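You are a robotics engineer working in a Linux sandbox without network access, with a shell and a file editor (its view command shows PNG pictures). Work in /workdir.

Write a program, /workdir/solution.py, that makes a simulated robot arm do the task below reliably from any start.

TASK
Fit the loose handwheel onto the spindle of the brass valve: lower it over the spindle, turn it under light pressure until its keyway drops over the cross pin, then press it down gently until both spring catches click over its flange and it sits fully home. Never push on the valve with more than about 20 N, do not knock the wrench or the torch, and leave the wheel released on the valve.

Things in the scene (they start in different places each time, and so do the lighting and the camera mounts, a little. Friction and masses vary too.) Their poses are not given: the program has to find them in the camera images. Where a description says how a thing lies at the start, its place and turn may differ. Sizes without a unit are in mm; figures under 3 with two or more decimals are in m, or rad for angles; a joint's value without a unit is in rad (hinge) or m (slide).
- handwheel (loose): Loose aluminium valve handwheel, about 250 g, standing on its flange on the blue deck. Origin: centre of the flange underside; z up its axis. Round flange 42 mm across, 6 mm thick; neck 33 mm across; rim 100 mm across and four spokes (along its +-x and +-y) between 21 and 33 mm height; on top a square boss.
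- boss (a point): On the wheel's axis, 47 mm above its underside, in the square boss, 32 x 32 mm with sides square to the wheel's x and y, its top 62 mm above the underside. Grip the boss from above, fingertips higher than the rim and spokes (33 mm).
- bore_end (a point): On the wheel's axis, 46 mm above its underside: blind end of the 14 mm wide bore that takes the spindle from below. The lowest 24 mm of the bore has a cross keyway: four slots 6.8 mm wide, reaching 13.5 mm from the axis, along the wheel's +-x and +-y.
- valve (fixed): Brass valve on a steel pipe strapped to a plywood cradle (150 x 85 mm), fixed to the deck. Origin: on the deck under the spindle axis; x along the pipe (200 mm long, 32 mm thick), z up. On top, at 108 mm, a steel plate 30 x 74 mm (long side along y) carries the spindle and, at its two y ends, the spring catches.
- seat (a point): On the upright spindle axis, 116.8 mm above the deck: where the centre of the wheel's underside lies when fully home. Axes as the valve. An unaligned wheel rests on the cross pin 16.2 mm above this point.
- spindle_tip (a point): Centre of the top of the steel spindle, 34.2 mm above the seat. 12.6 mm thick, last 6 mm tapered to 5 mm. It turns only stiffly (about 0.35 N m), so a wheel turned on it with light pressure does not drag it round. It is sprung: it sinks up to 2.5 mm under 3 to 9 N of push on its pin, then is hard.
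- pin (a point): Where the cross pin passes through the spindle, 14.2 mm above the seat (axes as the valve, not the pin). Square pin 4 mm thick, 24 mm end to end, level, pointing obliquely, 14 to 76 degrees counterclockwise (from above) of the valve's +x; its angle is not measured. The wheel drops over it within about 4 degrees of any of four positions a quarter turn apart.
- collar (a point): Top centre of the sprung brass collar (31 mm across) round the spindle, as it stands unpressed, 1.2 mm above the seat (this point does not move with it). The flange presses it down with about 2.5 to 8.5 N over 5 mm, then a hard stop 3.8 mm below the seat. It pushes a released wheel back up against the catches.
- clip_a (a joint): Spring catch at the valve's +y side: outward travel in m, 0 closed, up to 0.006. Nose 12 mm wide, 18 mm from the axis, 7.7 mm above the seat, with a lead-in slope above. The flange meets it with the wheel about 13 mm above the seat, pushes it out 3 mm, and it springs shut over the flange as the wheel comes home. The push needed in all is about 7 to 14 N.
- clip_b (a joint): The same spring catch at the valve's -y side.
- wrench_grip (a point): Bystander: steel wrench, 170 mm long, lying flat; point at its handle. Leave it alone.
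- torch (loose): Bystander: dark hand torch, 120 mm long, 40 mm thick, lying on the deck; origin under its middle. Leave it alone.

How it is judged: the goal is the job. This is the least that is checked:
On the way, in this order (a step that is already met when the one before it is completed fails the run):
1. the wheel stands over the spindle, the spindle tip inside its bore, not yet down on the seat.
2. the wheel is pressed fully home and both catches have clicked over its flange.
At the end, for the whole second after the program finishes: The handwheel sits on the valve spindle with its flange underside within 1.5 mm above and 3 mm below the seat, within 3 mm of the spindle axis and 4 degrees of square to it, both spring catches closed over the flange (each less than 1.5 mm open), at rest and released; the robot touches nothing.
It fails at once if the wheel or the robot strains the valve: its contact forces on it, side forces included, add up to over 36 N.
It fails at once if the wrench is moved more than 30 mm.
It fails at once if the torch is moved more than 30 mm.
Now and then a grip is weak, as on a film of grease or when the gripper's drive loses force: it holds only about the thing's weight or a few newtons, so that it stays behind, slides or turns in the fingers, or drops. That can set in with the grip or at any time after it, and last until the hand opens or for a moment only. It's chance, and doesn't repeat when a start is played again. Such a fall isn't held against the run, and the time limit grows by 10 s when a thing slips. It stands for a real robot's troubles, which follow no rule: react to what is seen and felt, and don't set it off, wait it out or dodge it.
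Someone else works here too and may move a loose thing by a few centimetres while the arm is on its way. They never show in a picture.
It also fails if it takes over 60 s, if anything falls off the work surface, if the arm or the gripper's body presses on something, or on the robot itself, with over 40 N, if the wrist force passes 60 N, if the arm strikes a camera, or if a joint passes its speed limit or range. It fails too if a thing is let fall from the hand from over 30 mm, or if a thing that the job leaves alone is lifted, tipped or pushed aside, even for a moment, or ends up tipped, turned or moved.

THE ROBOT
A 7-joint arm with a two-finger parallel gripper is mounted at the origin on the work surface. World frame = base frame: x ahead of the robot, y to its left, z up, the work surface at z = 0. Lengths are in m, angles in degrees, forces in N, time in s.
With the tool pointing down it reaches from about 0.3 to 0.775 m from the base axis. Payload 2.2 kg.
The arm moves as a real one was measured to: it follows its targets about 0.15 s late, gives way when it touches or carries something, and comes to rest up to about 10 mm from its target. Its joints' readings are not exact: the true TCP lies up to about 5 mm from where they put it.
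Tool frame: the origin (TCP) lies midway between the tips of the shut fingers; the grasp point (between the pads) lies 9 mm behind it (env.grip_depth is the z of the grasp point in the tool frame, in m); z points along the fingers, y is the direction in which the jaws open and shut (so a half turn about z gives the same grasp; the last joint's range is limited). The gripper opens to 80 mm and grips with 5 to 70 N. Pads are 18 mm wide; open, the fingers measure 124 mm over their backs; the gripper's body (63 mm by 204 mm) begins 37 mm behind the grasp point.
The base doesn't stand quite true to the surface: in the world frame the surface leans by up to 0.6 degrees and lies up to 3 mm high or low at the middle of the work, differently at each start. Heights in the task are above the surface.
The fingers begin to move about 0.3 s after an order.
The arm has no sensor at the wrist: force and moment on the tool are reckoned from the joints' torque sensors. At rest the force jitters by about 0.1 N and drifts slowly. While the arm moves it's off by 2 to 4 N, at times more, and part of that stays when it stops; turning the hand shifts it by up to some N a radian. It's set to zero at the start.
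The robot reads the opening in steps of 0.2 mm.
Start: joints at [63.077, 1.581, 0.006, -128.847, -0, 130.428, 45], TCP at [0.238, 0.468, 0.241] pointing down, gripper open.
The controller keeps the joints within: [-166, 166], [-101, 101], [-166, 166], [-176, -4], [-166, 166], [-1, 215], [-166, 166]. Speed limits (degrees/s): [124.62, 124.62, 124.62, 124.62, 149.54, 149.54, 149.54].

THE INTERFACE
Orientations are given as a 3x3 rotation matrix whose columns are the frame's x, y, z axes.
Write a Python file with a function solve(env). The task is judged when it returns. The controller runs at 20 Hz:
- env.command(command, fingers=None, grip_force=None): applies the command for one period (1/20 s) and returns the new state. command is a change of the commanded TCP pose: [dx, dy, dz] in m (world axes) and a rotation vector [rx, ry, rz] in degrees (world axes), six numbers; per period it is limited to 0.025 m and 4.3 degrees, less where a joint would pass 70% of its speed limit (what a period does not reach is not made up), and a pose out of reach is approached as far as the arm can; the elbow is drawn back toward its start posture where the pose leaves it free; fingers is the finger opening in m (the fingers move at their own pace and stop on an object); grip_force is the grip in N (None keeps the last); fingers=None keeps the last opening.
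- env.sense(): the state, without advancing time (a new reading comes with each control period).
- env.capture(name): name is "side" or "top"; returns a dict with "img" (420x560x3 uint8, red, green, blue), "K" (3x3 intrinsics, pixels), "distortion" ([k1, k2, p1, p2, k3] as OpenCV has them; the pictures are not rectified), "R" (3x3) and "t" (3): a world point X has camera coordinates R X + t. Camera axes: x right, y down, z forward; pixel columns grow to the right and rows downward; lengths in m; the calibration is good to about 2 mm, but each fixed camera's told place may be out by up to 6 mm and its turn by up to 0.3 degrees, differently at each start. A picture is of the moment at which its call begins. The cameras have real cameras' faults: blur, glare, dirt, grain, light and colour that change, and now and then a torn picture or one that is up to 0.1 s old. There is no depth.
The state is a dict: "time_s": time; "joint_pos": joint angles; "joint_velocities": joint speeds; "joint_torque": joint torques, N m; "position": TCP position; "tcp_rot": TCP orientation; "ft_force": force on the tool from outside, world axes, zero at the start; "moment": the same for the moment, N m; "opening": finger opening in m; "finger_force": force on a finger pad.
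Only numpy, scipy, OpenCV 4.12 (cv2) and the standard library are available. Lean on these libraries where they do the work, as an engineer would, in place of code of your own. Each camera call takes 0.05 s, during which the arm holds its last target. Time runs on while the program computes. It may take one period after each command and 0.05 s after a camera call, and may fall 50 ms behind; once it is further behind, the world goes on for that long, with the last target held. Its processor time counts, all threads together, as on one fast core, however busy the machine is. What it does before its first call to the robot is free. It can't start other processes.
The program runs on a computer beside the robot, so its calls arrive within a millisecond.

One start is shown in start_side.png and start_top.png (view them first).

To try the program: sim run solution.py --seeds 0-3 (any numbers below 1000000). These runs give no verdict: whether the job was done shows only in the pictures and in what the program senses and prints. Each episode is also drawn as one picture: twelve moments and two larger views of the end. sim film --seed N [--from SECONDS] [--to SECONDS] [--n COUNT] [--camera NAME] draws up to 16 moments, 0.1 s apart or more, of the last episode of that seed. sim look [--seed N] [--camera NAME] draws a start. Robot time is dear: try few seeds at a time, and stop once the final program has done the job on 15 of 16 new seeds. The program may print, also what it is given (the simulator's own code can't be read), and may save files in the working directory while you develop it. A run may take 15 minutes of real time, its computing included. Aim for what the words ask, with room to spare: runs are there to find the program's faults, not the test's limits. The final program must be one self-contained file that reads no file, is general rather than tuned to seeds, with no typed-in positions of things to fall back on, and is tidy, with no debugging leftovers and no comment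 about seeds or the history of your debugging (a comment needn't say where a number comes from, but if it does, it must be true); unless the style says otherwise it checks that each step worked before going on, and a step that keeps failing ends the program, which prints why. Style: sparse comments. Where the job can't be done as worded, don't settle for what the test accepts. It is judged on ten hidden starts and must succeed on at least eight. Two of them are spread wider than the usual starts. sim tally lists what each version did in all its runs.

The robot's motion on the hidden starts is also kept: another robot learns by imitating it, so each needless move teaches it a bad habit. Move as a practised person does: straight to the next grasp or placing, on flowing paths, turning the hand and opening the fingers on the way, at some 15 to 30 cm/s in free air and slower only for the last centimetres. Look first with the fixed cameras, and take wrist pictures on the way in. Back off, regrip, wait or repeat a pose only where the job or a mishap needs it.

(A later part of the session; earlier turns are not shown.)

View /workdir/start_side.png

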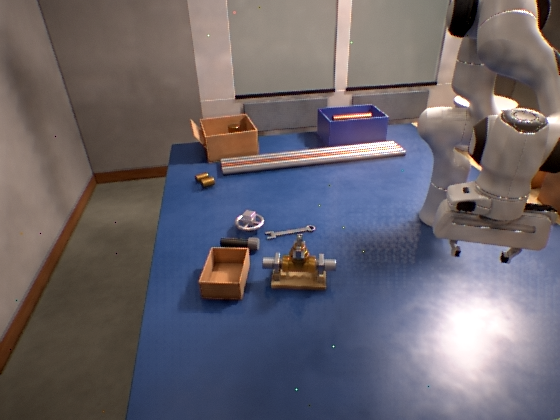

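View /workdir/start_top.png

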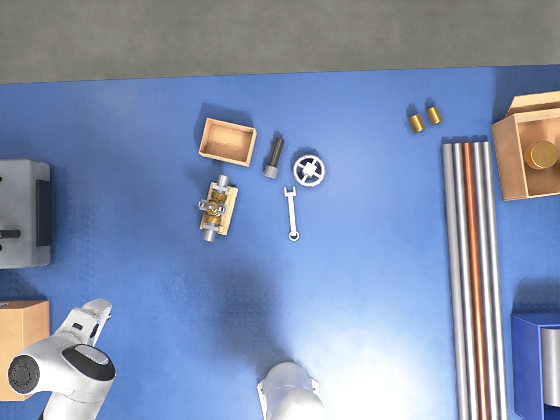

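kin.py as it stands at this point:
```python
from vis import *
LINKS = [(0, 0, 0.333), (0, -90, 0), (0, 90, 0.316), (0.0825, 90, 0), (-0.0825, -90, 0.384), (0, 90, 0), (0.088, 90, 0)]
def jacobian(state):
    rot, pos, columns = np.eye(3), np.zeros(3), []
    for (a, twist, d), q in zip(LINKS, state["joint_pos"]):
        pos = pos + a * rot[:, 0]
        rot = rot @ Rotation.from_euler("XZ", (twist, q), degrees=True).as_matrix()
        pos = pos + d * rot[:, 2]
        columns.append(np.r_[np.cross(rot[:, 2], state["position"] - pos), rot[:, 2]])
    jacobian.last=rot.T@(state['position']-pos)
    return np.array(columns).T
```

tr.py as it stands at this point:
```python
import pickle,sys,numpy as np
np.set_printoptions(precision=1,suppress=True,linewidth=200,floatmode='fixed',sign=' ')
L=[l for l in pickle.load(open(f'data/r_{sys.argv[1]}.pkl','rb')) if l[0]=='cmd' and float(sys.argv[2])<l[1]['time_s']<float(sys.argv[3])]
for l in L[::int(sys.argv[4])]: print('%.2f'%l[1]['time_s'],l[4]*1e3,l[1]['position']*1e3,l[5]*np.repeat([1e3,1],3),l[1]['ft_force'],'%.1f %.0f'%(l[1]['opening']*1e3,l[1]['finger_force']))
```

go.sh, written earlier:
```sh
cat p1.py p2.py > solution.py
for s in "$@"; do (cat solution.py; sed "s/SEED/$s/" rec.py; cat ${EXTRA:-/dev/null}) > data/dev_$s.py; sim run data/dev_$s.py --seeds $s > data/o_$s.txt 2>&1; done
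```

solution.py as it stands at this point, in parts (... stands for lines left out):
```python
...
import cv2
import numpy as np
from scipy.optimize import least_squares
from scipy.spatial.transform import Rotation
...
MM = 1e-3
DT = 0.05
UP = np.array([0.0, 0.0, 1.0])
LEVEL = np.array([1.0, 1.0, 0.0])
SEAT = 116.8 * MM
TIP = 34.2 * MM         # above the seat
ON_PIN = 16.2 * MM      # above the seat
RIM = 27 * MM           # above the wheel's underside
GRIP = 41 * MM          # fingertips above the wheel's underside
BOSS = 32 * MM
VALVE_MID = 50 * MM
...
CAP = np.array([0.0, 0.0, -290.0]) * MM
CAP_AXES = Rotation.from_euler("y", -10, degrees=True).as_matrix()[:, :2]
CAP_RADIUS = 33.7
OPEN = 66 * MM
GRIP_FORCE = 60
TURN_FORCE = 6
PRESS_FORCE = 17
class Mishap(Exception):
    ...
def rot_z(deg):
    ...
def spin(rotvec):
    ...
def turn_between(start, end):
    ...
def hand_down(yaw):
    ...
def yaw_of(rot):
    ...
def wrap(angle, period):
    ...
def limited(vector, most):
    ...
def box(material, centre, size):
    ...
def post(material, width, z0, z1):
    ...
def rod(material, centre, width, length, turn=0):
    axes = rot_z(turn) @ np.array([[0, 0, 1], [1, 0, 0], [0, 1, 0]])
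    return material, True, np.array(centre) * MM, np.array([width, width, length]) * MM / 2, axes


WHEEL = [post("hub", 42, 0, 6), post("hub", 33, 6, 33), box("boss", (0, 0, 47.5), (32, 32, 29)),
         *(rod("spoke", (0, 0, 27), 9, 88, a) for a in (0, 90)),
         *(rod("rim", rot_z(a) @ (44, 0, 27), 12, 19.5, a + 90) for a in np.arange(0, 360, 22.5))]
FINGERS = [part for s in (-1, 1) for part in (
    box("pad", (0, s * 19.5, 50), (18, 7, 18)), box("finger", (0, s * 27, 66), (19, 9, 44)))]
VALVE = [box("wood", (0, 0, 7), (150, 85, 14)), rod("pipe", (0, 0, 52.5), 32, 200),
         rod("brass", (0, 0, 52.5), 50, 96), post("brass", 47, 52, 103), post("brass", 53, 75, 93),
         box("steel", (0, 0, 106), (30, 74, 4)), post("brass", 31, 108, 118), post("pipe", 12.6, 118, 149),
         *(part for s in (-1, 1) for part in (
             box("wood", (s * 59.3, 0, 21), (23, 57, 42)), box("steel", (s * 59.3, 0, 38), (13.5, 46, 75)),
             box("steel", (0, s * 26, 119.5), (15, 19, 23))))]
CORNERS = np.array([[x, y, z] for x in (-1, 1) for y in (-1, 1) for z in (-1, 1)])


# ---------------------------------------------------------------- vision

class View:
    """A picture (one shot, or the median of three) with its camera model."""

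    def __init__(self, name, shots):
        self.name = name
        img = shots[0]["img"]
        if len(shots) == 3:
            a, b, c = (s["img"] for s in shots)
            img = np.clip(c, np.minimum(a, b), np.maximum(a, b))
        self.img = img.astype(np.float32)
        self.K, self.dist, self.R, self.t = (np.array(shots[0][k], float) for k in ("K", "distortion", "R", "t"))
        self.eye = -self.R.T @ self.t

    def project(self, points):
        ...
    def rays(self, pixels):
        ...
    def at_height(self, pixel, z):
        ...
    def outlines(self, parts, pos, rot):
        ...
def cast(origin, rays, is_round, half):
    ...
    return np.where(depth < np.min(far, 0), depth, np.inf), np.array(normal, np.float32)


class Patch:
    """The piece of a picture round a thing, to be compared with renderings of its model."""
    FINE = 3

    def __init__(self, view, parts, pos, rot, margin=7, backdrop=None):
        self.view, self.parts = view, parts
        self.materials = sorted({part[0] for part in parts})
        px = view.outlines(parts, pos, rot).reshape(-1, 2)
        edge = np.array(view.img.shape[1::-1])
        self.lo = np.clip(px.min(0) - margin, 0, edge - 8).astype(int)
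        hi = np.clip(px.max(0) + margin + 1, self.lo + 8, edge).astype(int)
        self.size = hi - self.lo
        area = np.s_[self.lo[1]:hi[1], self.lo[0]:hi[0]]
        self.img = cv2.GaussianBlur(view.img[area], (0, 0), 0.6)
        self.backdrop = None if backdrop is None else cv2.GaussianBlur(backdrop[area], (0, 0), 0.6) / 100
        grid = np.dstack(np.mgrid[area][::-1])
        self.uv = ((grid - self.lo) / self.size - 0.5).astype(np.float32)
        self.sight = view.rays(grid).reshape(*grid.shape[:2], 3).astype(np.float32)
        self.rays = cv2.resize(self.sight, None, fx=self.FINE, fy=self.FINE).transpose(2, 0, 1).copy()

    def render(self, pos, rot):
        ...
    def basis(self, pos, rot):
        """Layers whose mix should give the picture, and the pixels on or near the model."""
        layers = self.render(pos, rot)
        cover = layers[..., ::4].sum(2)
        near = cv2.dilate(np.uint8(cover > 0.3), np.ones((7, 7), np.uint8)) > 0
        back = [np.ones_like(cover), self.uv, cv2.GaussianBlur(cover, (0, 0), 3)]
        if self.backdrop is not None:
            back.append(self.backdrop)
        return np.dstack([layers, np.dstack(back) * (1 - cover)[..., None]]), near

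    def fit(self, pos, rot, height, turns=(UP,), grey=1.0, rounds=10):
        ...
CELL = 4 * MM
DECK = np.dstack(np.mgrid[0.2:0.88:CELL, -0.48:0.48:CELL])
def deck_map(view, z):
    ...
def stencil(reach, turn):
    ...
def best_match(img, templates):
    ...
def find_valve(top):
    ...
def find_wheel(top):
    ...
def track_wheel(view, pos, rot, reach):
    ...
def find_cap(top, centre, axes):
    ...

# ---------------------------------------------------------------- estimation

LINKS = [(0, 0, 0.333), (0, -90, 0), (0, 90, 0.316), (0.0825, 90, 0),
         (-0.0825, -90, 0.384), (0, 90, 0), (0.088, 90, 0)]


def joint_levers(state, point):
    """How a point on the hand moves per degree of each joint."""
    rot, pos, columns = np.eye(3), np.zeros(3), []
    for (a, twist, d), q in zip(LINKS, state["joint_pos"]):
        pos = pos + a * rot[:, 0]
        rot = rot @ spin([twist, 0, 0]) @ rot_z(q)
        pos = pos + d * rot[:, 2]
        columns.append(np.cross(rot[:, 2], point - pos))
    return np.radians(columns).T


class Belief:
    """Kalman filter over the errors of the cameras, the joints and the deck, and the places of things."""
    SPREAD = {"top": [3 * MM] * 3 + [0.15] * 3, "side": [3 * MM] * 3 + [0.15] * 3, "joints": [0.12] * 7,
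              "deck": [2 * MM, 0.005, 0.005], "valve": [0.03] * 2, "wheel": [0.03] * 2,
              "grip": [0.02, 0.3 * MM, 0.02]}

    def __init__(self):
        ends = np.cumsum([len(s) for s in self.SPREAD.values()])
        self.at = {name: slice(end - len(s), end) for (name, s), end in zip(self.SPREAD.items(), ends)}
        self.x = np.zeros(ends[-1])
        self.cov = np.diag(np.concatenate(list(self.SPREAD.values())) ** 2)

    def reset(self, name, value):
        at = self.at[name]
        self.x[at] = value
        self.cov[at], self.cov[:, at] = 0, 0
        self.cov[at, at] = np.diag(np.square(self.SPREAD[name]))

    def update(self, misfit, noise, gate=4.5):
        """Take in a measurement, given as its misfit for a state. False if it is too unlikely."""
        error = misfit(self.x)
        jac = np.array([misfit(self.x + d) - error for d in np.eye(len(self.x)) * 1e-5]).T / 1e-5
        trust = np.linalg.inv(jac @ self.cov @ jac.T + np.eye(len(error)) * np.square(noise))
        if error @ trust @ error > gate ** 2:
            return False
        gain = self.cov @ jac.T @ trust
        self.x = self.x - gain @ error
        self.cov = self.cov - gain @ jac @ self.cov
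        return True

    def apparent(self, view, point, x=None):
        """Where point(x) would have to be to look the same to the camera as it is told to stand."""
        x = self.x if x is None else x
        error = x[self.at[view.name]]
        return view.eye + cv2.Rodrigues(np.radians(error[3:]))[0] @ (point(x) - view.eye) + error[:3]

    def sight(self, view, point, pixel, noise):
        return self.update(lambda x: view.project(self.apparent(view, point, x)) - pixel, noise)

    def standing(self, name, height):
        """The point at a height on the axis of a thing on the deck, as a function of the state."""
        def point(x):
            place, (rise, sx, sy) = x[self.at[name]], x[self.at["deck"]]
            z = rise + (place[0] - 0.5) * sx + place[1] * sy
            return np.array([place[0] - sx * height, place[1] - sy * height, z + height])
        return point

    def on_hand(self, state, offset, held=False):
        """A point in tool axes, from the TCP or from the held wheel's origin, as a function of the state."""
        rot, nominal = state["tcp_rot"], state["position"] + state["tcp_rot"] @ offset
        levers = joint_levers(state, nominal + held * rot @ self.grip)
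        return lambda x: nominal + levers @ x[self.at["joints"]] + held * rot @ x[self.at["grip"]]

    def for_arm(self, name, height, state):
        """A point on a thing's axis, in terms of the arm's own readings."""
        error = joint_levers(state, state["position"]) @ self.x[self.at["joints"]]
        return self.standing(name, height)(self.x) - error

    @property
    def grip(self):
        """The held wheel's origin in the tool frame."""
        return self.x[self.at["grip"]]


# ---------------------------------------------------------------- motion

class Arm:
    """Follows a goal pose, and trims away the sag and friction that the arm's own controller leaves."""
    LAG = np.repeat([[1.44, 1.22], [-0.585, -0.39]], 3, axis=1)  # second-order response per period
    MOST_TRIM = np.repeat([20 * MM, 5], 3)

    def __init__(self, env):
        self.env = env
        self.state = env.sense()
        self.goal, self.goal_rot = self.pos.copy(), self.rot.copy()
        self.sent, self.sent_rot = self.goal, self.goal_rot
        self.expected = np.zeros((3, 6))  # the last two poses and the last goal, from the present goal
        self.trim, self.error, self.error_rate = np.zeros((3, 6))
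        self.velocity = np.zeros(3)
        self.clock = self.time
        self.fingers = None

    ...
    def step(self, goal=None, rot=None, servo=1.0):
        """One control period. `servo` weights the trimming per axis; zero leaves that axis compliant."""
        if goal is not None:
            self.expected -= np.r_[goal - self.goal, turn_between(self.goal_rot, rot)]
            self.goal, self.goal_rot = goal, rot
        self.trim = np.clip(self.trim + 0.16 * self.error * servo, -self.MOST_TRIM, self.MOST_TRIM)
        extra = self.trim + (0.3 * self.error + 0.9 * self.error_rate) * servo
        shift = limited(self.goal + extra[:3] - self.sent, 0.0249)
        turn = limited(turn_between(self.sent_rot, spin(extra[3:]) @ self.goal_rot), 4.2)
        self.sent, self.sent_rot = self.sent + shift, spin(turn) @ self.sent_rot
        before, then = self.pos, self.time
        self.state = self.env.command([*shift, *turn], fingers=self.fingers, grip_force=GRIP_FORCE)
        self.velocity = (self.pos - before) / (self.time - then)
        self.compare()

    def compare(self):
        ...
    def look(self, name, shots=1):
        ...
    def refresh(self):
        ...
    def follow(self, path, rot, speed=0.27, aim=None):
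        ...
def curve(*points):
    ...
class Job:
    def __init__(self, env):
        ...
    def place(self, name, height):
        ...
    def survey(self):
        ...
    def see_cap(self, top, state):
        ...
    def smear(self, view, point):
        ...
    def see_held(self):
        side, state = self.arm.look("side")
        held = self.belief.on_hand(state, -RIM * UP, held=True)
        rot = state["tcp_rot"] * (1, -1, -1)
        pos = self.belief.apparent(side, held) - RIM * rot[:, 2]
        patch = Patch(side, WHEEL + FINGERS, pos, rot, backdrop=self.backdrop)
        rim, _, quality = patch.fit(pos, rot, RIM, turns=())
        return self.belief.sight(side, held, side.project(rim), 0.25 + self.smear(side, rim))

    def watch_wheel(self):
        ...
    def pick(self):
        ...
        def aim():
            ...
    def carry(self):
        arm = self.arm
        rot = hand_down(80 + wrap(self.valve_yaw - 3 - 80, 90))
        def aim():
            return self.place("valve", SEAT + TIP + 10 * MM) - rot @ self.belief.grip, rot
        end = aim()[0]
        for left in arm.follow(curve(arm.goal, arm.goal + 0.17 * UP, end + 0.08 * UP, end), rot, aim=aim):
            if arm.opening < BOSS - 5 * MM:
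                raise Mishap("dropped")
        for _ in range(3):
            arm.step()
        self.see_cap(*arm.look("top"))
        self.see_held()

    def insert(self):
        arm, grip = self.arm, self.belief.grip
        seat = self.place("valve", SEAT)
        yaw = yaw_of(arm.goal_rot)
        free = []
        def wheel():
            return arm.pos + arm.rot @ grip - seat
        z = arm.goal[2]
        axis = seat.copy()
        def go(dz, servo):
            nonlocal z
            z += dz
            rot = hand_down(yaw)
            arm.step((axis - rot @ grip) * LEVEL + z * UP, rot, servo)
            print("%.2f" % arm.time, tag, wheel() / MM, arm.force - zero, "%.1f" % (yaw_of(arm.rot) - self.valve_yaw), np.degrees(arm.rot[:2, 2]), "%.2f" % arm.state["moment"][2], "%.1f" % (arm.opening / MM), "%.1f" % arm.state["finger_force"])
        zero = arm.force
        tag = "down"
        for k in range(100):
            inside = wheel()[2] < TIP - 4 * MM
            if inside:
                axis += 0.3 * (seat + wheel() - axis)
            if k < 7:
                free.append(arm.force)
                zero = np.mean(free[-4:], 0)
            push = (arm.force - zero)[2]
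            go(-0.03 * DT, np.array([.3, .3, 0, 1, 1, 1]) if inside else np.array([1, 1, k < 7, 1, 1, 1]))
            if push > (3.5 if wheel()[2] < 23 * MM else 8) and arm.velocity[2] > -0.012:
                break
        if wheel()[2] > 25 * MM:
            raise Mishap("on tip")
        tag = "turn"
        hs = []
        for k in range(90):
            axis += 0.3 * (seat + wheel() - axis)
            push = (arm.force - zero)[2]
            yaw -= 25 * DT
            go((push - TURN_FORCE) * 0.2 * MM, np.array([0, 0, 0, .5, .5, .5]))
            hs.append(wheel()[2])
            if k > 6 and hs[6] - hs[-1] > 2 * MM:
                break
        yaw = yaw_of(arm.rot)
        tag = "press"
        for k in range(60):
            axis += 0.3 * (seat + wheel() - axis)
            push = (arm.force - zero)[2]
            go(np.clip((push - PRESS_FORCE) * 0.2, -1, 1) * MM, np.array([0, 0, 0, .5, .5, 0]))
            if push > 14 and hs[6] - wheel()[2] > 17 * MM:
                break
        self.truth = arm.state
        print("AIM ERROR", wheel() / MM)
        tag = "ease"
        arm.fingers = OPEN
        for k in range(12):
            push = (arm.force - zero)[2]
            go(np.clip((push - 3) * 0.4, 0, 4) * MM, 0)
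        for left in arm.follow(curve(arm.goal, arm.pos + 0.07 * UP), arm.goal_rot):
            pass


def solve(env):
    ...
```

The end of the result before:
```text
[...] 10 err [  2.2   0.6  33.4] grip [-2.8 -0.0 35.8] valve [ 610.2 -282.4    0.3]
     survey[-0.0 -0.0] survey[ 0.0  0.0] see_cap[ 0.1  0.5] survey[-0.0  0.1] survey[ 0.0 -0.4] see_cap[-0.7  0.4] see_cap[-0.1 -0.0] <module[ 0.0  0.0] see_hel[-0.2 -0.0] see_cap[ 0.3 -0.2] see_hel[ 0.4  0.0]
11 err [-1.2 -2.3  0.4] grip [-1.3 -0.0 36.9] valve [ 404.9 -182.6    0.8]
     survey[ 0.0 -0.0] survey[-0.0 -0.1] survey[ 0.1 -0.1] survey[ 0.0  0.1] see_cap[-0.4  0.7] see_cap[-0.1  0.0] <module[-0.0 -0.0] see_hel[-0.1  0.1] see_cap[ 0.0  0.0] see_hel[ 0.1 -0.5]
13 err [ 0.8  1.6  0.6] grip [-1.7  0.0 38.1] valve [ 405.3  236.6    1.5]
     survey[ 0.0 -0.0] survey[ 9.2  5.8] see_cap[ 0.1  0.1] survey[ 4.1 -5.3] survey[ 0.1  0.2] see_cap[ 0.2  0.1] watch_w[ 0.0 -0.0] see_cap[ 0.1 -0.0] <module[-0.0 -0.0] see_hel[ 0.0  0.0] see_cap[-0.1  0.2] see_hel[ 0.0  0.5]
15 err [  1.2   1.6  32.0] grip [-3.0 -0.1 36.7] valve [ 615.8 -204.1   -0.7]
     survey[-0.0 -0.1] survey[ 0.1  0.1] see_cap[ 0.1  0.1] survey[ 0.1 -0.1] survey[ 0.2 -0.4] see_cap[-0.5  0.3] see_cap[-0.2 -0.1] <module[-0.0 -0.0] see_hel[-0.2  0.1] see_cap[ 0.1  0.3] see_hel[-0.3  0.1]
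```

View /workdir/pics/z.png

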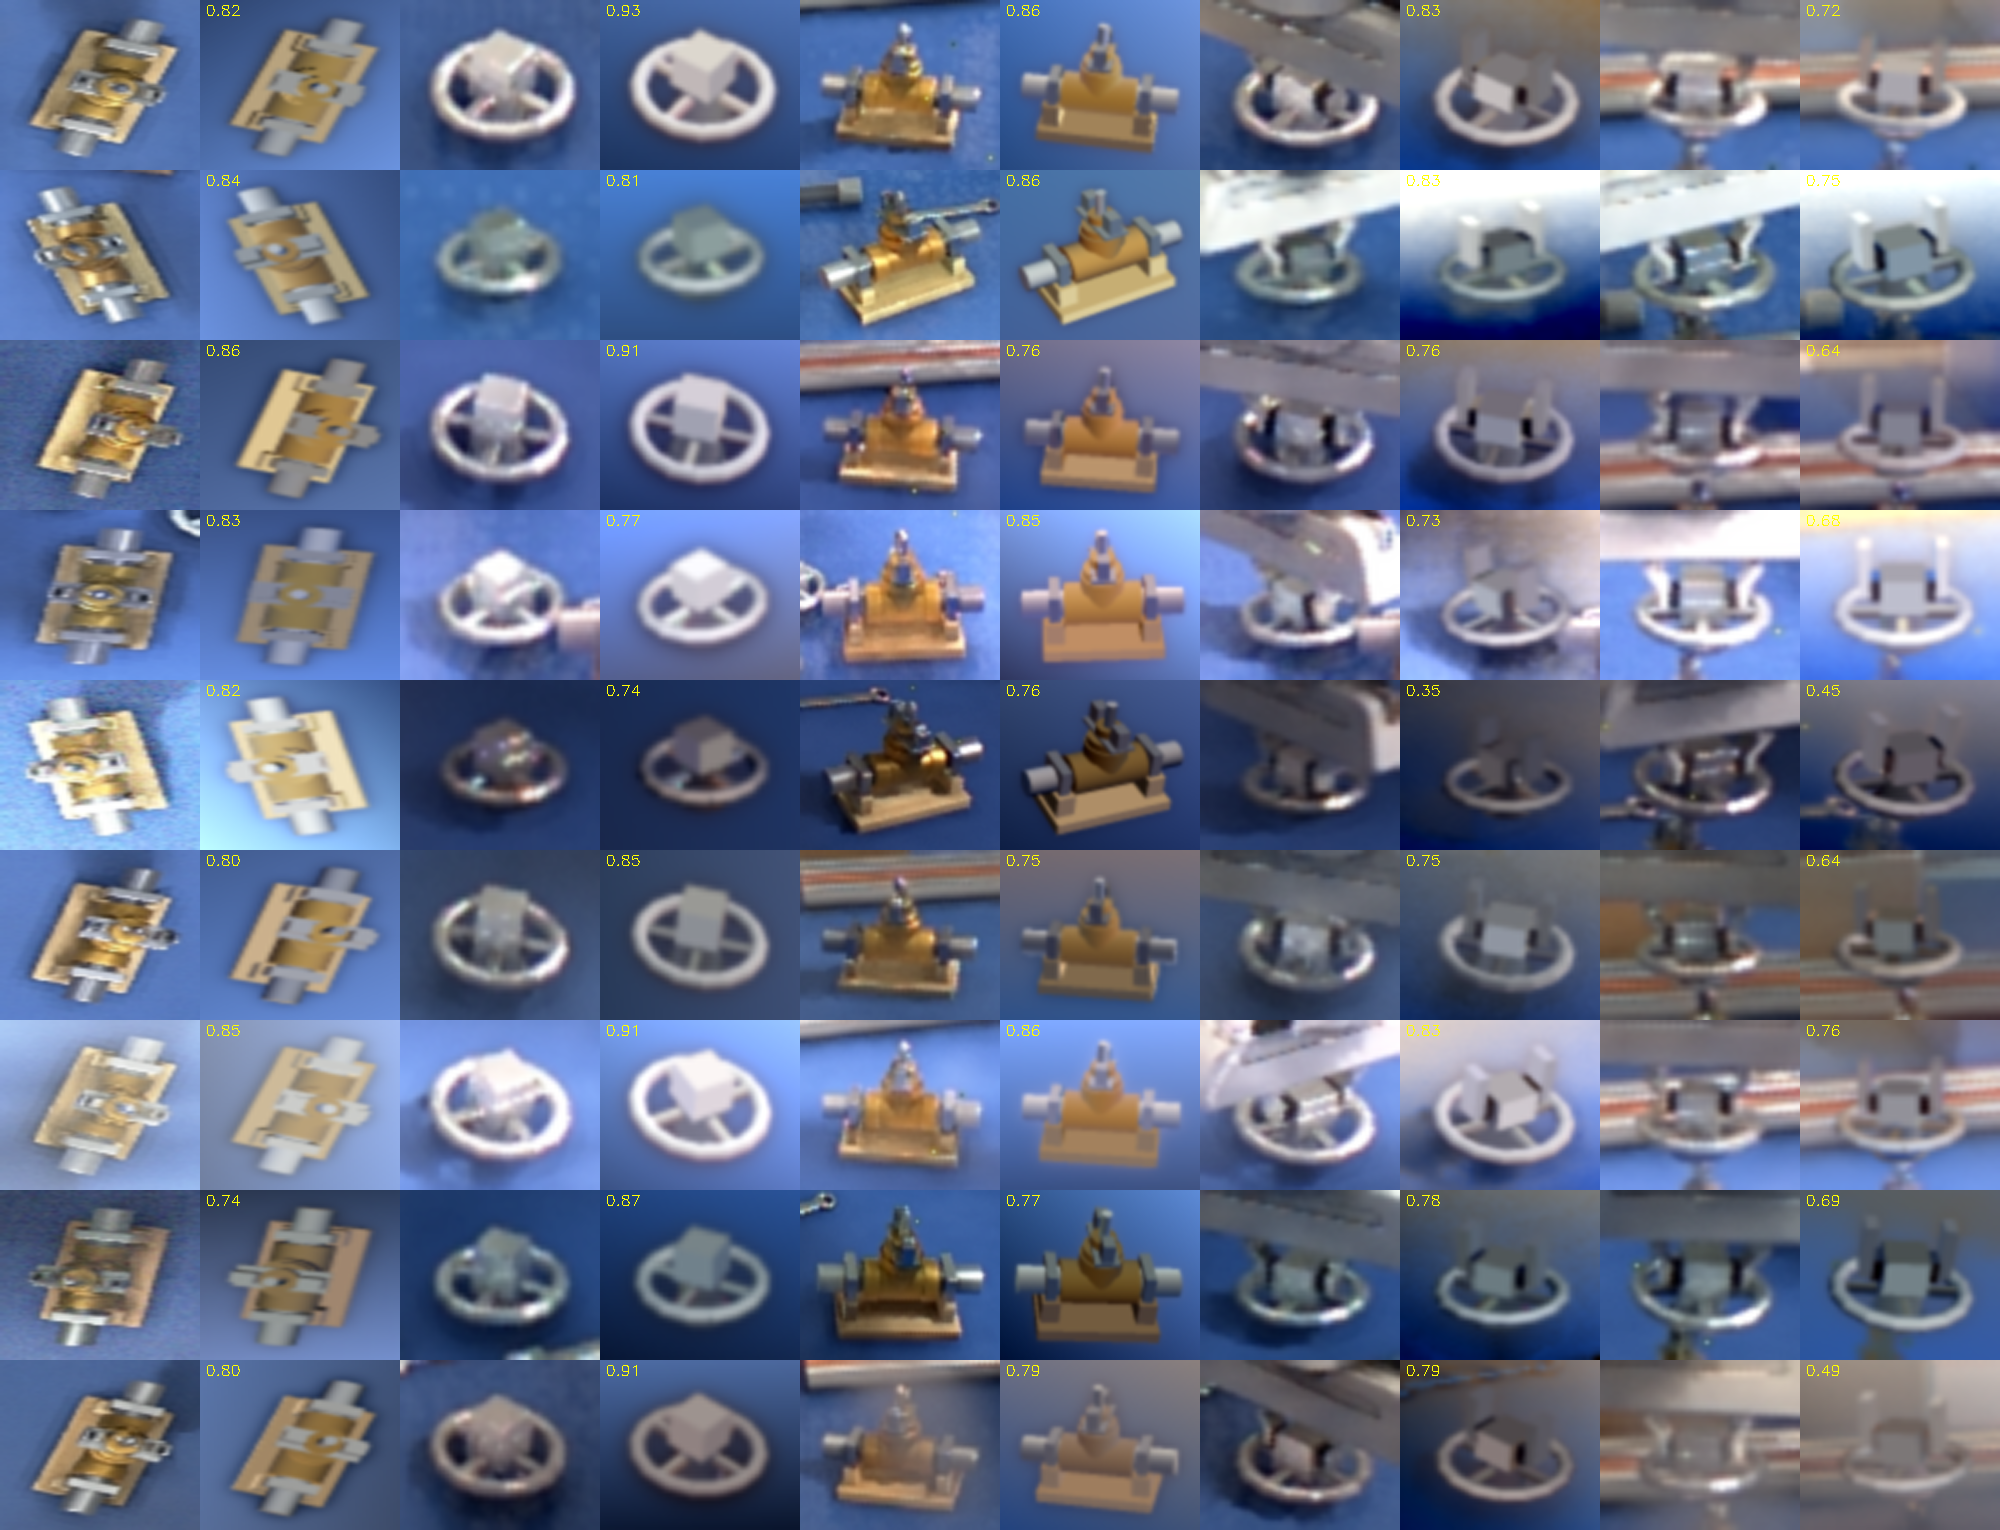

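```bash
cd /workdir; cat > id2.py <<'E'
import pickle,glob
from solution import *
from kin import jacobian
np.set_printoptions(precision=2,suppress=True,linewidth=200)
Js=[];E=[];QD=[];A=[];W=[];SG=[];ID=[]
for n,f in enumerate(sorted(glob.glob('data/cal/r_*.pkl'))):
    log=pickle.load(open(f,'rb')); p,R=log[0][1]['position'].copy(),log[0][1]['tcp_rot']; L=[]
    for l in log:
        if l[0]=='cmd': p=p+l[2][:3]; R=spin(l[2][3:])@R; L.append((l[1],p,R))
        if l[0]=='cap': end=len(L)+6
    for k in range(2,end):
        s0,s,s1=L[k-1][0],L[k][0],L[k+1][0]
        if s1['time_s']-L[k-2][0]['time_s']>.16: continue
        J=jacobian(s); qd=np.radians(s1['joint_pos']-s0['joint_pos'])/.1; qdd=np.radians(s1['joint_pos']+s0['joint_pos']-2*s['joint_pos'])/.0025
        if np.linalg.norm(J[:3]@qd)<.03: continue
        Js.append(J);QD.append(qd);A.append(qdd);W.append(2.45*(s['opening']<.034));ID.append(n)
        E.append(np.r_[L[k-1][1]-s['position'],np.radians(turn_between(s['tcp_rot'],L[k-1][2]))])
Js,E,QD,A,W,ID=map(np.array,(Js,E,QD,A,W,ID)); JT=Js.transpose(0,2,1); sc=np.repeat([1e3,200],3)
x0=np.log([40,30,50,25,35,25,10, 400,15, 4,6,5,5,3,2,1, 37,2, .5,.9,.5,.9,.6,.3,.35, 1.5,1.5,1,1,.1,.1,.05])
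def f(x):
    p=np.exp(x); K=np.diag(p[:7])+JT@(np.repeat(p[7:9],3)[:,None]*Js); D=np.diag(p[9:16])+JT@(np.repeat(p[16:18],3)[:,None]*Js)
    t=(D@QD[...,None])[...,0]+p[18:25]*np.tanh(QD/.006)+Js[:,2]*W[:,None]+p[25:]*A
    return np.r_[((E-(Js@np.linalg.solve(K,t[...,None]))[...,0])*sc).ravel(),3*(x-x0)]
print(f(x0)[:-32].reshape(-1,6).std(0))
r=least_squares(f,x0,loss='soft_l1'); p=np.exp(r.x); print(p[:9],p[9:18],p[18:25],p[25:],sep='\n'); e=r.fun[:-32].reshape(-1,6);print(e.std(0),e.mean(0))
for n in set(ID): print(n,e[ID==n].std(0),e[ID==n].mean(0))
E
OPENBLAS_NUM_THREADS=1 python3 id2.py
```

```text
[3.99 4.3  3.98 2.82 3.55 1.93]
[ 69.63  64.43 104.3   67.15  87.07  45.02   3.61 363.38   5.59]
[14.09 10.34 13.33 13.87 11.9   5.01  0.55  6.57  0.79]
[0.45 1.63 1.56 1.31 1.9  1.48 0.13]
[1.91 1.34 1.59 1.08 0.24 0.18 0.03]
[1.42 1.28 2.08 1.01 1.03 0.72] [-1.19 -0.55  0.81  0.31 -0.72  0.27]
0 [1.24 0.98 2.22 1.44 1.06 0.55] [-0.87 -0.65  0.58  0.69 -0.34 -0.01]
1 [1.35 1.27 1.94 0.76 0.83 0.5 ] [-1.72 -0.14  0.65 -0.16 -0.97  0.19]
2 [1.47 1.11 1.57 0.9  1.   0.62] [-1.76 -0.61  0.71  0.29 -0.74  0.2 ]
3 [1.18 1.41 1.82 0.62 0.78 0.61] [-0.11 -1.38 -0.27 -0.04 -0.62  1.66]
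4 [1.48 1.35 1.92 1.07 0.67 0.5 ] [-0.87 -0.7   1.37  0.16 -0.76  0.25]
5 [1.4  1.16 1.68 0.78 0.96 0.54] [-1.67 -0.75  0.95  0.49 -0.7   0.08]
6 [1.34 1.11 1.91 0.79 1.08 0.32] [-1.55 -0.24  0.76  0.46 -0.32 -0.05]
7 [1.02 1.24 2.66 1.01 1.34 0.72] [-0.79 -0.59  1.15  0.56 -1.17  0.16]
8 [1.34 1.36 2.26 1.12 1.1  0.61] [-1.19 -0.2   1.18  0.39 -0.77  0.17]
```

```bash
cd /workdir; python3 - <<'E'
s=open('p1.py').read()
s=s.replace('''FINGERS = [part for s in (-1, 1) for part in (
    box("pad", (0, s * 19.5, 50), (18, 7, 18)), box("finger", (0, s * 27, 66), (19, 9, 44)))]
''','')
s=s.replace('''for z in (-1, 1)])

''','''for z in (-1, 1)])


def hand_parts(grip):
    """The hand in the frame of a wheel whose origin lies at `grip` in the tool frame."""
    x, z = -grip[0] / MM, grip[2] / MM
    return [box("hand", (x, 0, z + 83), (44, 200, 70)),
            *(part for s in (-1, 1) for part in (
                box("pad", (x, s * 19.5, z + 9), (18, 7, 18)), box("finger", (x, s * 25.5, z + 14), (18, 6, 24)),
                box("finger", (x, s * 32, z + 37), (20, 10, 22))))]

''',1)
s=s.replace('''margin=7, backdrop=None):
        self.view, self.parts = view, parts
        self.materials = sorted({part[0] for part in parts})
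''','''margin=7, backdrop=None, others=()):
        self.view, self.parts = view, [*parts, *others]
        self.materials = list(dict.fromkeys(part[0] for part in self.parts))
        self.own = len({part[0] for part in parts})
''')
s=s.replace('''        near = cv2.dilate(np.uint8(cover > 0.3), np.ones((7, 7), np.uint8)) > 0
''','''        own = layers[..., :4 * self.own:4].sum(2)
        near = cv2.dilate(np.uint8(own > 0.3), np.ones((7, 7), np.uint8)) > 0
''').replace("cv2.GaussianBlur(cover, (0, 0), 3)","cv2.GaussianBlur(own, (0, 0), 3)")
s=s.replace('''def joint_levers(state, point):
    """How a point on the hand moves per degree of each joint."""''','''def jacobian(state, point):
    """How a point on the hand moves and turns per radian of each joint."""''')
s=s.replace('''        columns.append(np.cross(rot[:, 2], point - pos))
    return np.radians(columns).T''','''        columns.append(np.r_[np.cross(rot[:, 2], point - pos), rot[:, 2]])
    return np.array(columns).T''')
s=s.replace('joint_levers(state, nominal + held * rot @ self.grip)','jacobian(state, nominal + held * rot @ self.grip)[:3]').replace('joint_levers(state, state["position"])','jacobian(state, state["position"])[:3]').replace('[0.12] * 7','[0.002] * 7')
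open('p1.py','w').write(s)

s=open('p2.py').read()
s=s.replace("Patch(side, WHEEL + FINGERS, pos, rot, backdrop=self.backdrop)","Patch(side, WHEEL, pos, rot, backdrop=self.backdrop, others=hand_parts(self.belief.grip))")
s=s.replace('''    MOST_TRIM = np.repeat([20 * MM, 5], 3)
''','''    MOST_TRIM = np.repeat([15 * MM, 4], 3)
    JOINT_STIFFNESS = np.diag([70, 64, 104, 67, 87, 45, 3.6])
    TOOL_STIFFNESS = np.diag(np.repeat([363, 5.6], 3))
    FRICTION = np.array([0.4, 1.4, 1.2, 1.1, 1.4, 1.2, 0.1])
    TO_RADIANS = np.repeat([1, np.pi / 180], 3)
''')
s=s.replace('''        self.velocity = np.zeros(3)
''','''        self.velocity = np.zeros(3)
        self.sliding = np.zeros(7)  # each joint's direction of travel, -1 to 1
        self.load = 0.0
''')
a=s.index("    def step("); b=s.index("        shift = limited(self.goal + extra")
s=s[:a]+'''    def step(self, goal=None, rot=None, servo=1.0, free=True):
        """One control period. `servo` weights the trimming per axis; zero leaves that axis compliant.

        `free` says that the arm can follow, so that its joints' friction is to be met.
        """
        jac = jacobian(self.state, self.pos)
        if goal is not None:
            move = np.r_[goal - self.goal, turn_between(self.goal_rot, rot)]
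            self.expected -= move
            self.goal, self.goal_rot = goal, rot
            if free:
                self.sliding = np.clip(self.sliding + np.linalg.pinv(jac) @ (move * self.TO_RADIANS) / 0.002, -1, 1)
        stiffness = self.JOINT_STIFFNESS + jac.T @ self.TOOL_STIFFNESS @ jac
        give = jac @ np.linalg.solve(stiffness, self.FRICTION * self.sliding + self.load * jac[2])
        self.trim = np.clip(self.trim + 0.16 * self.error * servo, -self.MOST_TRIM, self.MOST_TRIM)
        extra = give / self.TO_RADIANS + self.trim + (0.3 * self.error + 0.9 * self.error_rate) * servo
'''+s[b:]
s=s.replace("        end = aim()[0]\n","        end = aim()[0]\n        arm.load = 2.45\n").replace("rot, servo)\n","rot, servo, free=tag=='down')\n").replace('        tag = "ease"','        arm.load = 0\n        tag = "ease"')
open('p2.py','w').write(s)
E
cat p1.py p2.py > solution.py; OPENBLAS_NUM_THREADS=1 python3 rp.py 0 1 2 5 9 10 11 13 15 | grep err; bash go.sh 10 15; grep -E "AIM|Stop|peaks" data/o_10.txt data/o_15.txt; python3 tr.py 10 0 7.4 2
```

```text
0 err [ 0.8 -0.3 -1.6] grip [-3.3 -0.1 37.9] valve [ 451.0 -143.3    0.8]
1 err [ 3.1 -2.8 -0.9] grip [-2.0  0.0 37.3] valve [ 609.1  170.7    0.6]
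2 err [ 0.3 -1.2 -2.6] grip [-3.7 -0.0 37.3] valve [ 410.4 -264.8   -1.4]
5 err [ 1.3 -1.1 -0.2] grip [-2.0 -0.1 37.4] valve [ 518.3   42.5    0.6]
9 err [ 3.5  2.6 -1.0] grip [-4.1 -0.0 38.3] valve [441.9 189.9  -1.2]
10 err [  2.2   0.6  33.4] grip [-2.8 -0.0 35.7] valve [ 610.2 -282.4    0.3]
11 err [-1.0 -2.4  0.5] grip [-1.5 -0.0 36.9] valve [ 404.6 -182.5    0.7]
13 err [ 0.8  1.5  0.6] grip [-1.8  0.0 38.0] valve [ 405.3  236.7    1.5]
15 err [  1.2   1.2  32.5] grip [-3.4 -0.1 36.6] valve [ 615.6 -204.0   -1.1]
data/o_10.txt:  peaks (forces smoothed over 0.04 s; joint_speed as a share of its limit): {'wrist_N': 14.92, 'joint_speed': 0.31}
data/o_10.txt:    AIM ERROR [ 0.4 -1.0 -4.0]
data/o_15.txt:  peaks (forces smoothed over 0.04 s; joint_speed as a share of its limit): {'wrist_N': 8.03, 'joint_speed': 0.38}
data/o_15.txt:    Stopped: on tip
0.53 [ 238.5  466.3  240.6] [ 237.4  467.7  240.6] [-0.0  0.0  0.0  0.0  0.0  0.0] [ 0.0  0.1 -0.0] 80.6 0
0.62 [ 243.7  459.2  240.6] [ 237.8  467.3  240.5] [ 0.1 -0.2  0.0  0.0 -0.0  0.0] [-0.4  0.4  0.1] 80.6 0
0.72 [ 253.1  446.6  240.5] [ 241.7  463.7  239.2] [ 0.1 -0.9  0.7  0.1 -0.0  0.2] [-0.9  0.6  0.5] 80.6 0
0.82 [ 266.7  428.3  240.2] [ 251.2  454.3  237.7] [-1.8 -1.0  2.2  0.3 -0.1  0.3] [-1.7 -0.3  0.2] 78.4 0
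0.93 [ 282.7  406.7  239.5] [ 264.6  438.5  237.6] [-4.7 -0.3  3.0  0.5 -0.3  0.5] [-1.5  0.5 -0.2] 69.7 0
1.02 [ 298.8  385.0  238.4] [ 279.5  417.9  238.5] [-6.1  0.6  2.1  0.6 -0.4  0.6] [-1.3  1.0  0.6] 66.5 0
1.12 [ 314.9  363.4  236.8] [ 294.4  395.1  239.1] [-5.2  1.3  0.5  0.4 -0.4  0.6] [-0.3  1.8 -0.4] 66.1 0
1.23 [ 330.9  341.8  234.5] [ 308.7  372.1  238.2] [-2.9  1.7 -0.4  0.3 -0.2  0.4] [-0.6  0.6 -0.8] 66.1 0
1.32 [ 346.9  320.2  231.4] [ 323.3  349.9  236.2] [-0.3  1.6 -0.6  0.1 -0.1  0.3] [-0.3 -0.3 -0.5] 66.1 0
1.43 [ 362.8  298.8  227.3] [ 339.0  328.0  233.5] [ 1.0  1.3 -0.5 -0.1 -0.1  0.2] [-1.6 -0.8  1.1] 66.1 0
1.52 [ 378.6  277.6  221.8] [ 354.8  306.2  229.8] [ 1.3  1.5 -0.5 -0.2  0.0  0.2] [-1.2 -0.1  1.0] 66.1 0
1.68 [ 397.9  251.6  212.3] [ 375.7  274.1  222.5] [ 2.6  1.9 -0.8 -0.3  0.0  0.1] [ 0.9 -0.6 -0.2] 66.1 0
1.77 [ 412.7  231.6  202.0] [ 386.4  258.2  216.0] [ 4.3  2.9 -0.1 -0.3 -0.0  0.0] [-0.4 -0.6  1.0] 66.1 0
1.88 [ 426.6  212.9  188.3] [ 400.4  240.7  207.3] [ 6.3 -0.3 -0.1 -0.2  0.1 -0.1] [-1.6  0.4  2.3] 66.1 0
1.98 [ 438.8  196.4  170.8] [ 416.2  217.7  194.8] [ 4.9  1.3  0.2 -0.1  0.2 -0.2] [-0.6  1.1  0.9] 66.1 0
2.08 [ 448.6  183.2  149.5] [ 429.4  197.7  179.5] [ 3.8  5.4  0.7 -0.1  0.1 -0.0] [-0.9  0.2 -0.7] 66.1 0
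2.17 [ 455.6  173.8  125.4] [ 439.3  185.9  161.6] [ 4.8  4.6 -0.3 -0.3  0.0 -0.1] [-1.7 -0.6  1.0] 66.1 0
2.33 [ 460.5  167.3   96.7] [ 451.0  173.4  129.3] [ 5.6 -0.2 -0.5 -0.1  0.1 -0.2] [-0.9 -0.9 -0.1] 66.1 0
2.48 [ 462.5  164.6   73.1] [ 457.8  167.6   98.9] [ 4.0 -0.8  0.5  0.3 -0.0 -0.3] [-0.1 -0.9 -0.1] 66.1 0
2.58 [ 463.1  163.8   58.7] [ 461.2  168.6   82.3] [ 4.4 -2.6 -8.6  0.4 -0.1 -0.4] [-0.2  0.0  1.0] 66.1 0
2.67 [ 463.3  163.5   48.2] [ 464.5  168.3   63.3] [ 2.0 -4.9 -8.2  0.3  0.0 -0.5] [ 0.2  0.5  0.4] 66.1 0
2.77 [ 463.3  163.5   41.9] [ 466.0  164.9   45.1] [-1.8 -3.4  0.6  0.2 -0.0 -0.5] [-1.1 -0.4 -2.5] 66.1 0
2.88 [ 463.3  163.5   41.4] [ 467.4  163.4   36.9] [-3.2 -0.2  5.1  0.5 -0.1 -0.3] [-4.7 -1.6 16.1] 66.1 10
2.98 [ 463.3  163.5   41.4] [ 469.4  165.1   37.4] [-5.3 -0.8  4.9  0.1  0.1 -0.2] [-0.1 -0.4  0.8] 66.1 0
3.08 [ 463.3  163.5   41.4] [ 469.0  166.5   37.2] [-6.0 -1.7  1.9 -0.1  0.2 -0.2] [-0.1 -0.3  1.3] 66.1 0
3.17 [ 463.3  163.5   41.4] [ 468.8  166.5   36.9] [-5.7 -3.0  2.1 -0.2  0.1 -0.3] [-2.7  0.2  6.9] 63.8 3
3.27 [ 463.3  163.5   41.4] [ 468.2  166.5   36.6] [-5.3 -3.1  3.8 -0.4  0.1 -0.2] [-1.4  0.2  4.6] 55.1 2
3.38 [ 463.3  163.5   41.4] [ 468.0  165.9   36.6] [-4.6 -2.8  4.8 -0.4 -0.0 -0.2] [ 0.5  0.2  2.1] 45.5 1
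3.52 [ 463.3  163.5   41.4] [ 466.8  163.8   36.2] [-4.0 -0.9  5.4 -0.4 -0.1  0.0] [ 0.4  0.4 -0.2] 32.3 60
3.67 [ 463.3  163.4   43.1] [ 465.8  163.9   36.2] [-2.8 -0.1  5.3 -0.4 -0.1  0.0] [ 0.2 -0.5  2.0] 32.3 60
3.77 [ 463.5  162.9   51.9] [ 466.4  164.0   38.0] [-2.6 -0.4  6.1 -0.5 -0.1 -0.1] [ 0.2 -0.4 -2.6] 32.3 60
3.88 [ 464.5  159.9   67.3] [ 466.6  164.6   47.0] [-3.3 -1.2  4.8 -0.4  0.3 -0.1] [-0.5  0.7 -2.8] 32.3 60
3.98 [ 467.3  151.5   88.2] [ 466.3  163.4   62.6] [-2.8 -1.5 -4.2 -0.2  0.5  0.0] [ 0.0  0.6 -3.0] 32.3 60
4.08 [ 472.3  136.8  110.2] [ 467.3  157.7   81.8] [-1.1 -4.1  0.1 -0.2  0.5  0.1] [-1.7  1.5 -4.3] 32.3 60
4.17 [ 478.4  118.5  129.1] [ 472.2  143.7  104.2] [-1.2 -2.2 -1.9 -0.1  0.4  0.3] [-1.6  1.0 -2.5] 32.3 60
4.28 [ 485.2   98.1  145.5] [ 477.9  123.4  127.7] [-3.1  2.9 -6.1  0.0  0.5  0.6] [ 0.3  0.8 -1.6] 32.3 60
4.38 [ 492.5   76.3  159.6] [ 481.4  102.7  146.4] [-1.6  6.1 -7.8 -0.0  0.4  0.7] [-0.3 -0.7 -1.9] 32.3 60
4.47 [ 500.1   53.5  172.0] [ 486.2   83.5  160.2] [ 1.7  5.6 -7.1 -0.2  0.3  0.6] [-0.7 -0.9 -2.5] 32.3 60
4.58 [ 507.9   30.0  182.8] [ 494.0   62.9  171.6] [ 2.7  2.5 -4.9 -0.1  0.4  0.5] [-2.4 -0.3 -1.7] 32.3 60
4.67 [ 516.0    6.0  192.3] [ 502.5   38.9  181.3] [ 2.1  1.3 -2.8  0.0  0.3  0.4] [-2.0 -0.3 -2.8] 32.3 60
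4.78 [524.1 -18.4 200.6] [ 510.4   13.8  190.4] [ 1.7  2.4 -1.5  0.1  0.2  0.3] [-2.4  1.2 -3.6] 32.3 60
4.88 [532.4 -43.1 207.9] [517.1 -10.1 199.8] [ 2.5  2.7 -1.5  0.1  0.2  0.2] [-1.7 -0.0 -1.8] 32.3 60
4.97 [540.7 -68.0 214.1] [523.2 -34.0 207.2] [ 4.7  1.9 -2.2  0.2  0.1  0.1] [-1.5  1.6 -2.8] 32.3 60
5.08 [549.1 -93.2 219.4] [531.5 -58.9 212.5] [ 5.9  1.7 -1.2  0.4 -0.0  0.0] [-1.2 -0.2 -2.7] 32.3 60
5.17 [ 557.6 -118.5  223.6] [541.1 -83.7 217.2] [ 5.0  1.7 -0.0  0.5  0.0 -0.0] [-1.2 -0.4 -2.2] 32.3 60
5.28 [ 566.1 -143.9  226.8] [ 550.5 -108.3  221.8] [ 3.8  1.2  0.4  0.5 -0.0 -0.0] [-0.8 -0.9 -3.6] 32.3 60
5.38 [ 574.6 -169.5  228.8] [ 559.2 -133.1  225.7] [ 3.2  0.5  0.3  0.4 -0.1 -0.1] [-1.1  0.4 -2.9] 32.3 60
5.47 [ 583.2 -195.1  229.3] [ 567.7 -158.3  228.6] [ 3.2 -0.0 -0.0  0.4 -0.0 -0.1] [-0.0  0.8 -1.6] 32.3 60
5.58 [ 591.6 -220.1  228.1] [ 576.2 -183.9  230.1] [ 3.2 -0.1 -0.4  0.3 -0.0 -0.1] [-2.5  0.7 -1.7] 32.3 60
5.67 [ 598.8 -241.7  224.9] [ 584.6 -209.4  229.8] [ 3.3  0.0 -0.6  0.3 -0.1 -0.0] [-3.0 -0.7 -1.5] 32.3 60
5.78 [ 604.7 -259.3  219.8] [ 592.8 -232.8  227.1] [ 3.2  0.4 -0.4  0.4 -0.1 -0.0] [-2.6 -1.3 -1.1] 32.3 60
5.88 [ 609.0 -272.2  212.6] [ 600.5 -251.6  221.7] [ 2.5 -0.3  0.5  0.3 -0.3 -0.1] [-0.9 -1.1 -3.2] 32.3 60
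5.97 [ 611.4 -279.4  204.0] [ 607.7 -266.3  214.3] [ 1.2 -1.6  1.8  0.2 -0.4 -0.1] [ 0.8 -0.7 -3.1] 32.3 60
6.08 [ 612.1 -281.4  196.9] [ 613.0 -276.3  205.3] [-1.1 -2.0  2.8  0.2 -0.2 -0.2] [ 0.1 -1.2 -3.2] 32.3 60
6.17 [ 612.1 -281.5  195.2] [ 615.4 -280.3  196.1] [-2.5 -2.4  4.1 -0.1 -0.4 -0.3] [ 0.1 -1.3 -2.9] 32.3 60
6.28 [ 612.1 -281.5  195.2] [ 616.1 -280.0  190.7] [-2.9 -3.6  5.2 -0.5 -0.7 -0.3] [-1.2  0.8 -4.2] 32.3 60
6.47 [ 611.1 -281.6  192.2] [ 618.6 -281.6  192.9] [-5.9 -1.7  1.1 -0.7 -0.2 -0.3] [-1.0  0.8 -1.1] 32.3 60
6.58 [ 611.1 -281.6  189.2] [ 617.0 -281.5  190.8] [-6.3  0.0  0.8 -0.8 -0.2 -0.2] [-0.8  0.4 -1.2] 32.3 60
6.67 [ 611.1 -281.6  186.2] [ 615.3 -280.3  186.4] [-4.7 -0.6  3.3 -1.0 -0.4 -0.2] [-1.5  0.0 -2.3] 32.3 60
6.78 [ 611.1 -281.6  183.2] [ 615.7 -280.5  184.9] [-4.4 -1.2  4.5 -1.0 -0.1 -0.2] [-1.6  0.4  1.2] 32.3 60
6.88 [ 611.1 -281.6  180.2] [ 615.5 -281.0  185.0] [-4.9 -0.6  1.3 -0.9  0.2 -0.2] [-0.5  0.3  1.7] 32.3 60
6.97 [ 611.1 -281.6  177.2] [ 613.3 -281.7  182.0] [-4.0 -0.3 -0.8 -0.8  0.3 -0.3] [-1.6 -0.9 -1.1] 32.3 60
7.08 [ 611.2 -281.6  174.2] [ 610.7 -282.2  177.0] [-0.5  0.5  0.8 -0.6 -0.0 -0.4] [-0.1 -2.2 -2.9] 32.3 60
7.17 [ 611.0 -281.8  171.2] [ 610.6 -282.2  174.0] [ 0.5  0.7  1.6 -0.3  0.2 -0.6] [ 0.3 -2.5 -2.6] 32.3 60
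7.28 [ 610.9 -281.9  168.2] [ 610.3 -282.1  172.2] [ 0.6  0.5  1.0 -0.1  0.4 -0.6] [ 0.9 -2.9 -1.7] 32.3 60
7.38 [ 610.7 -282.0  165.2] [ 610.1 -282.2  171.1] [ 0.8  0.4 -0.8  0.0  0.4 -0.5] [ 1.1 -2.9 -1.0] 32.3 60
```

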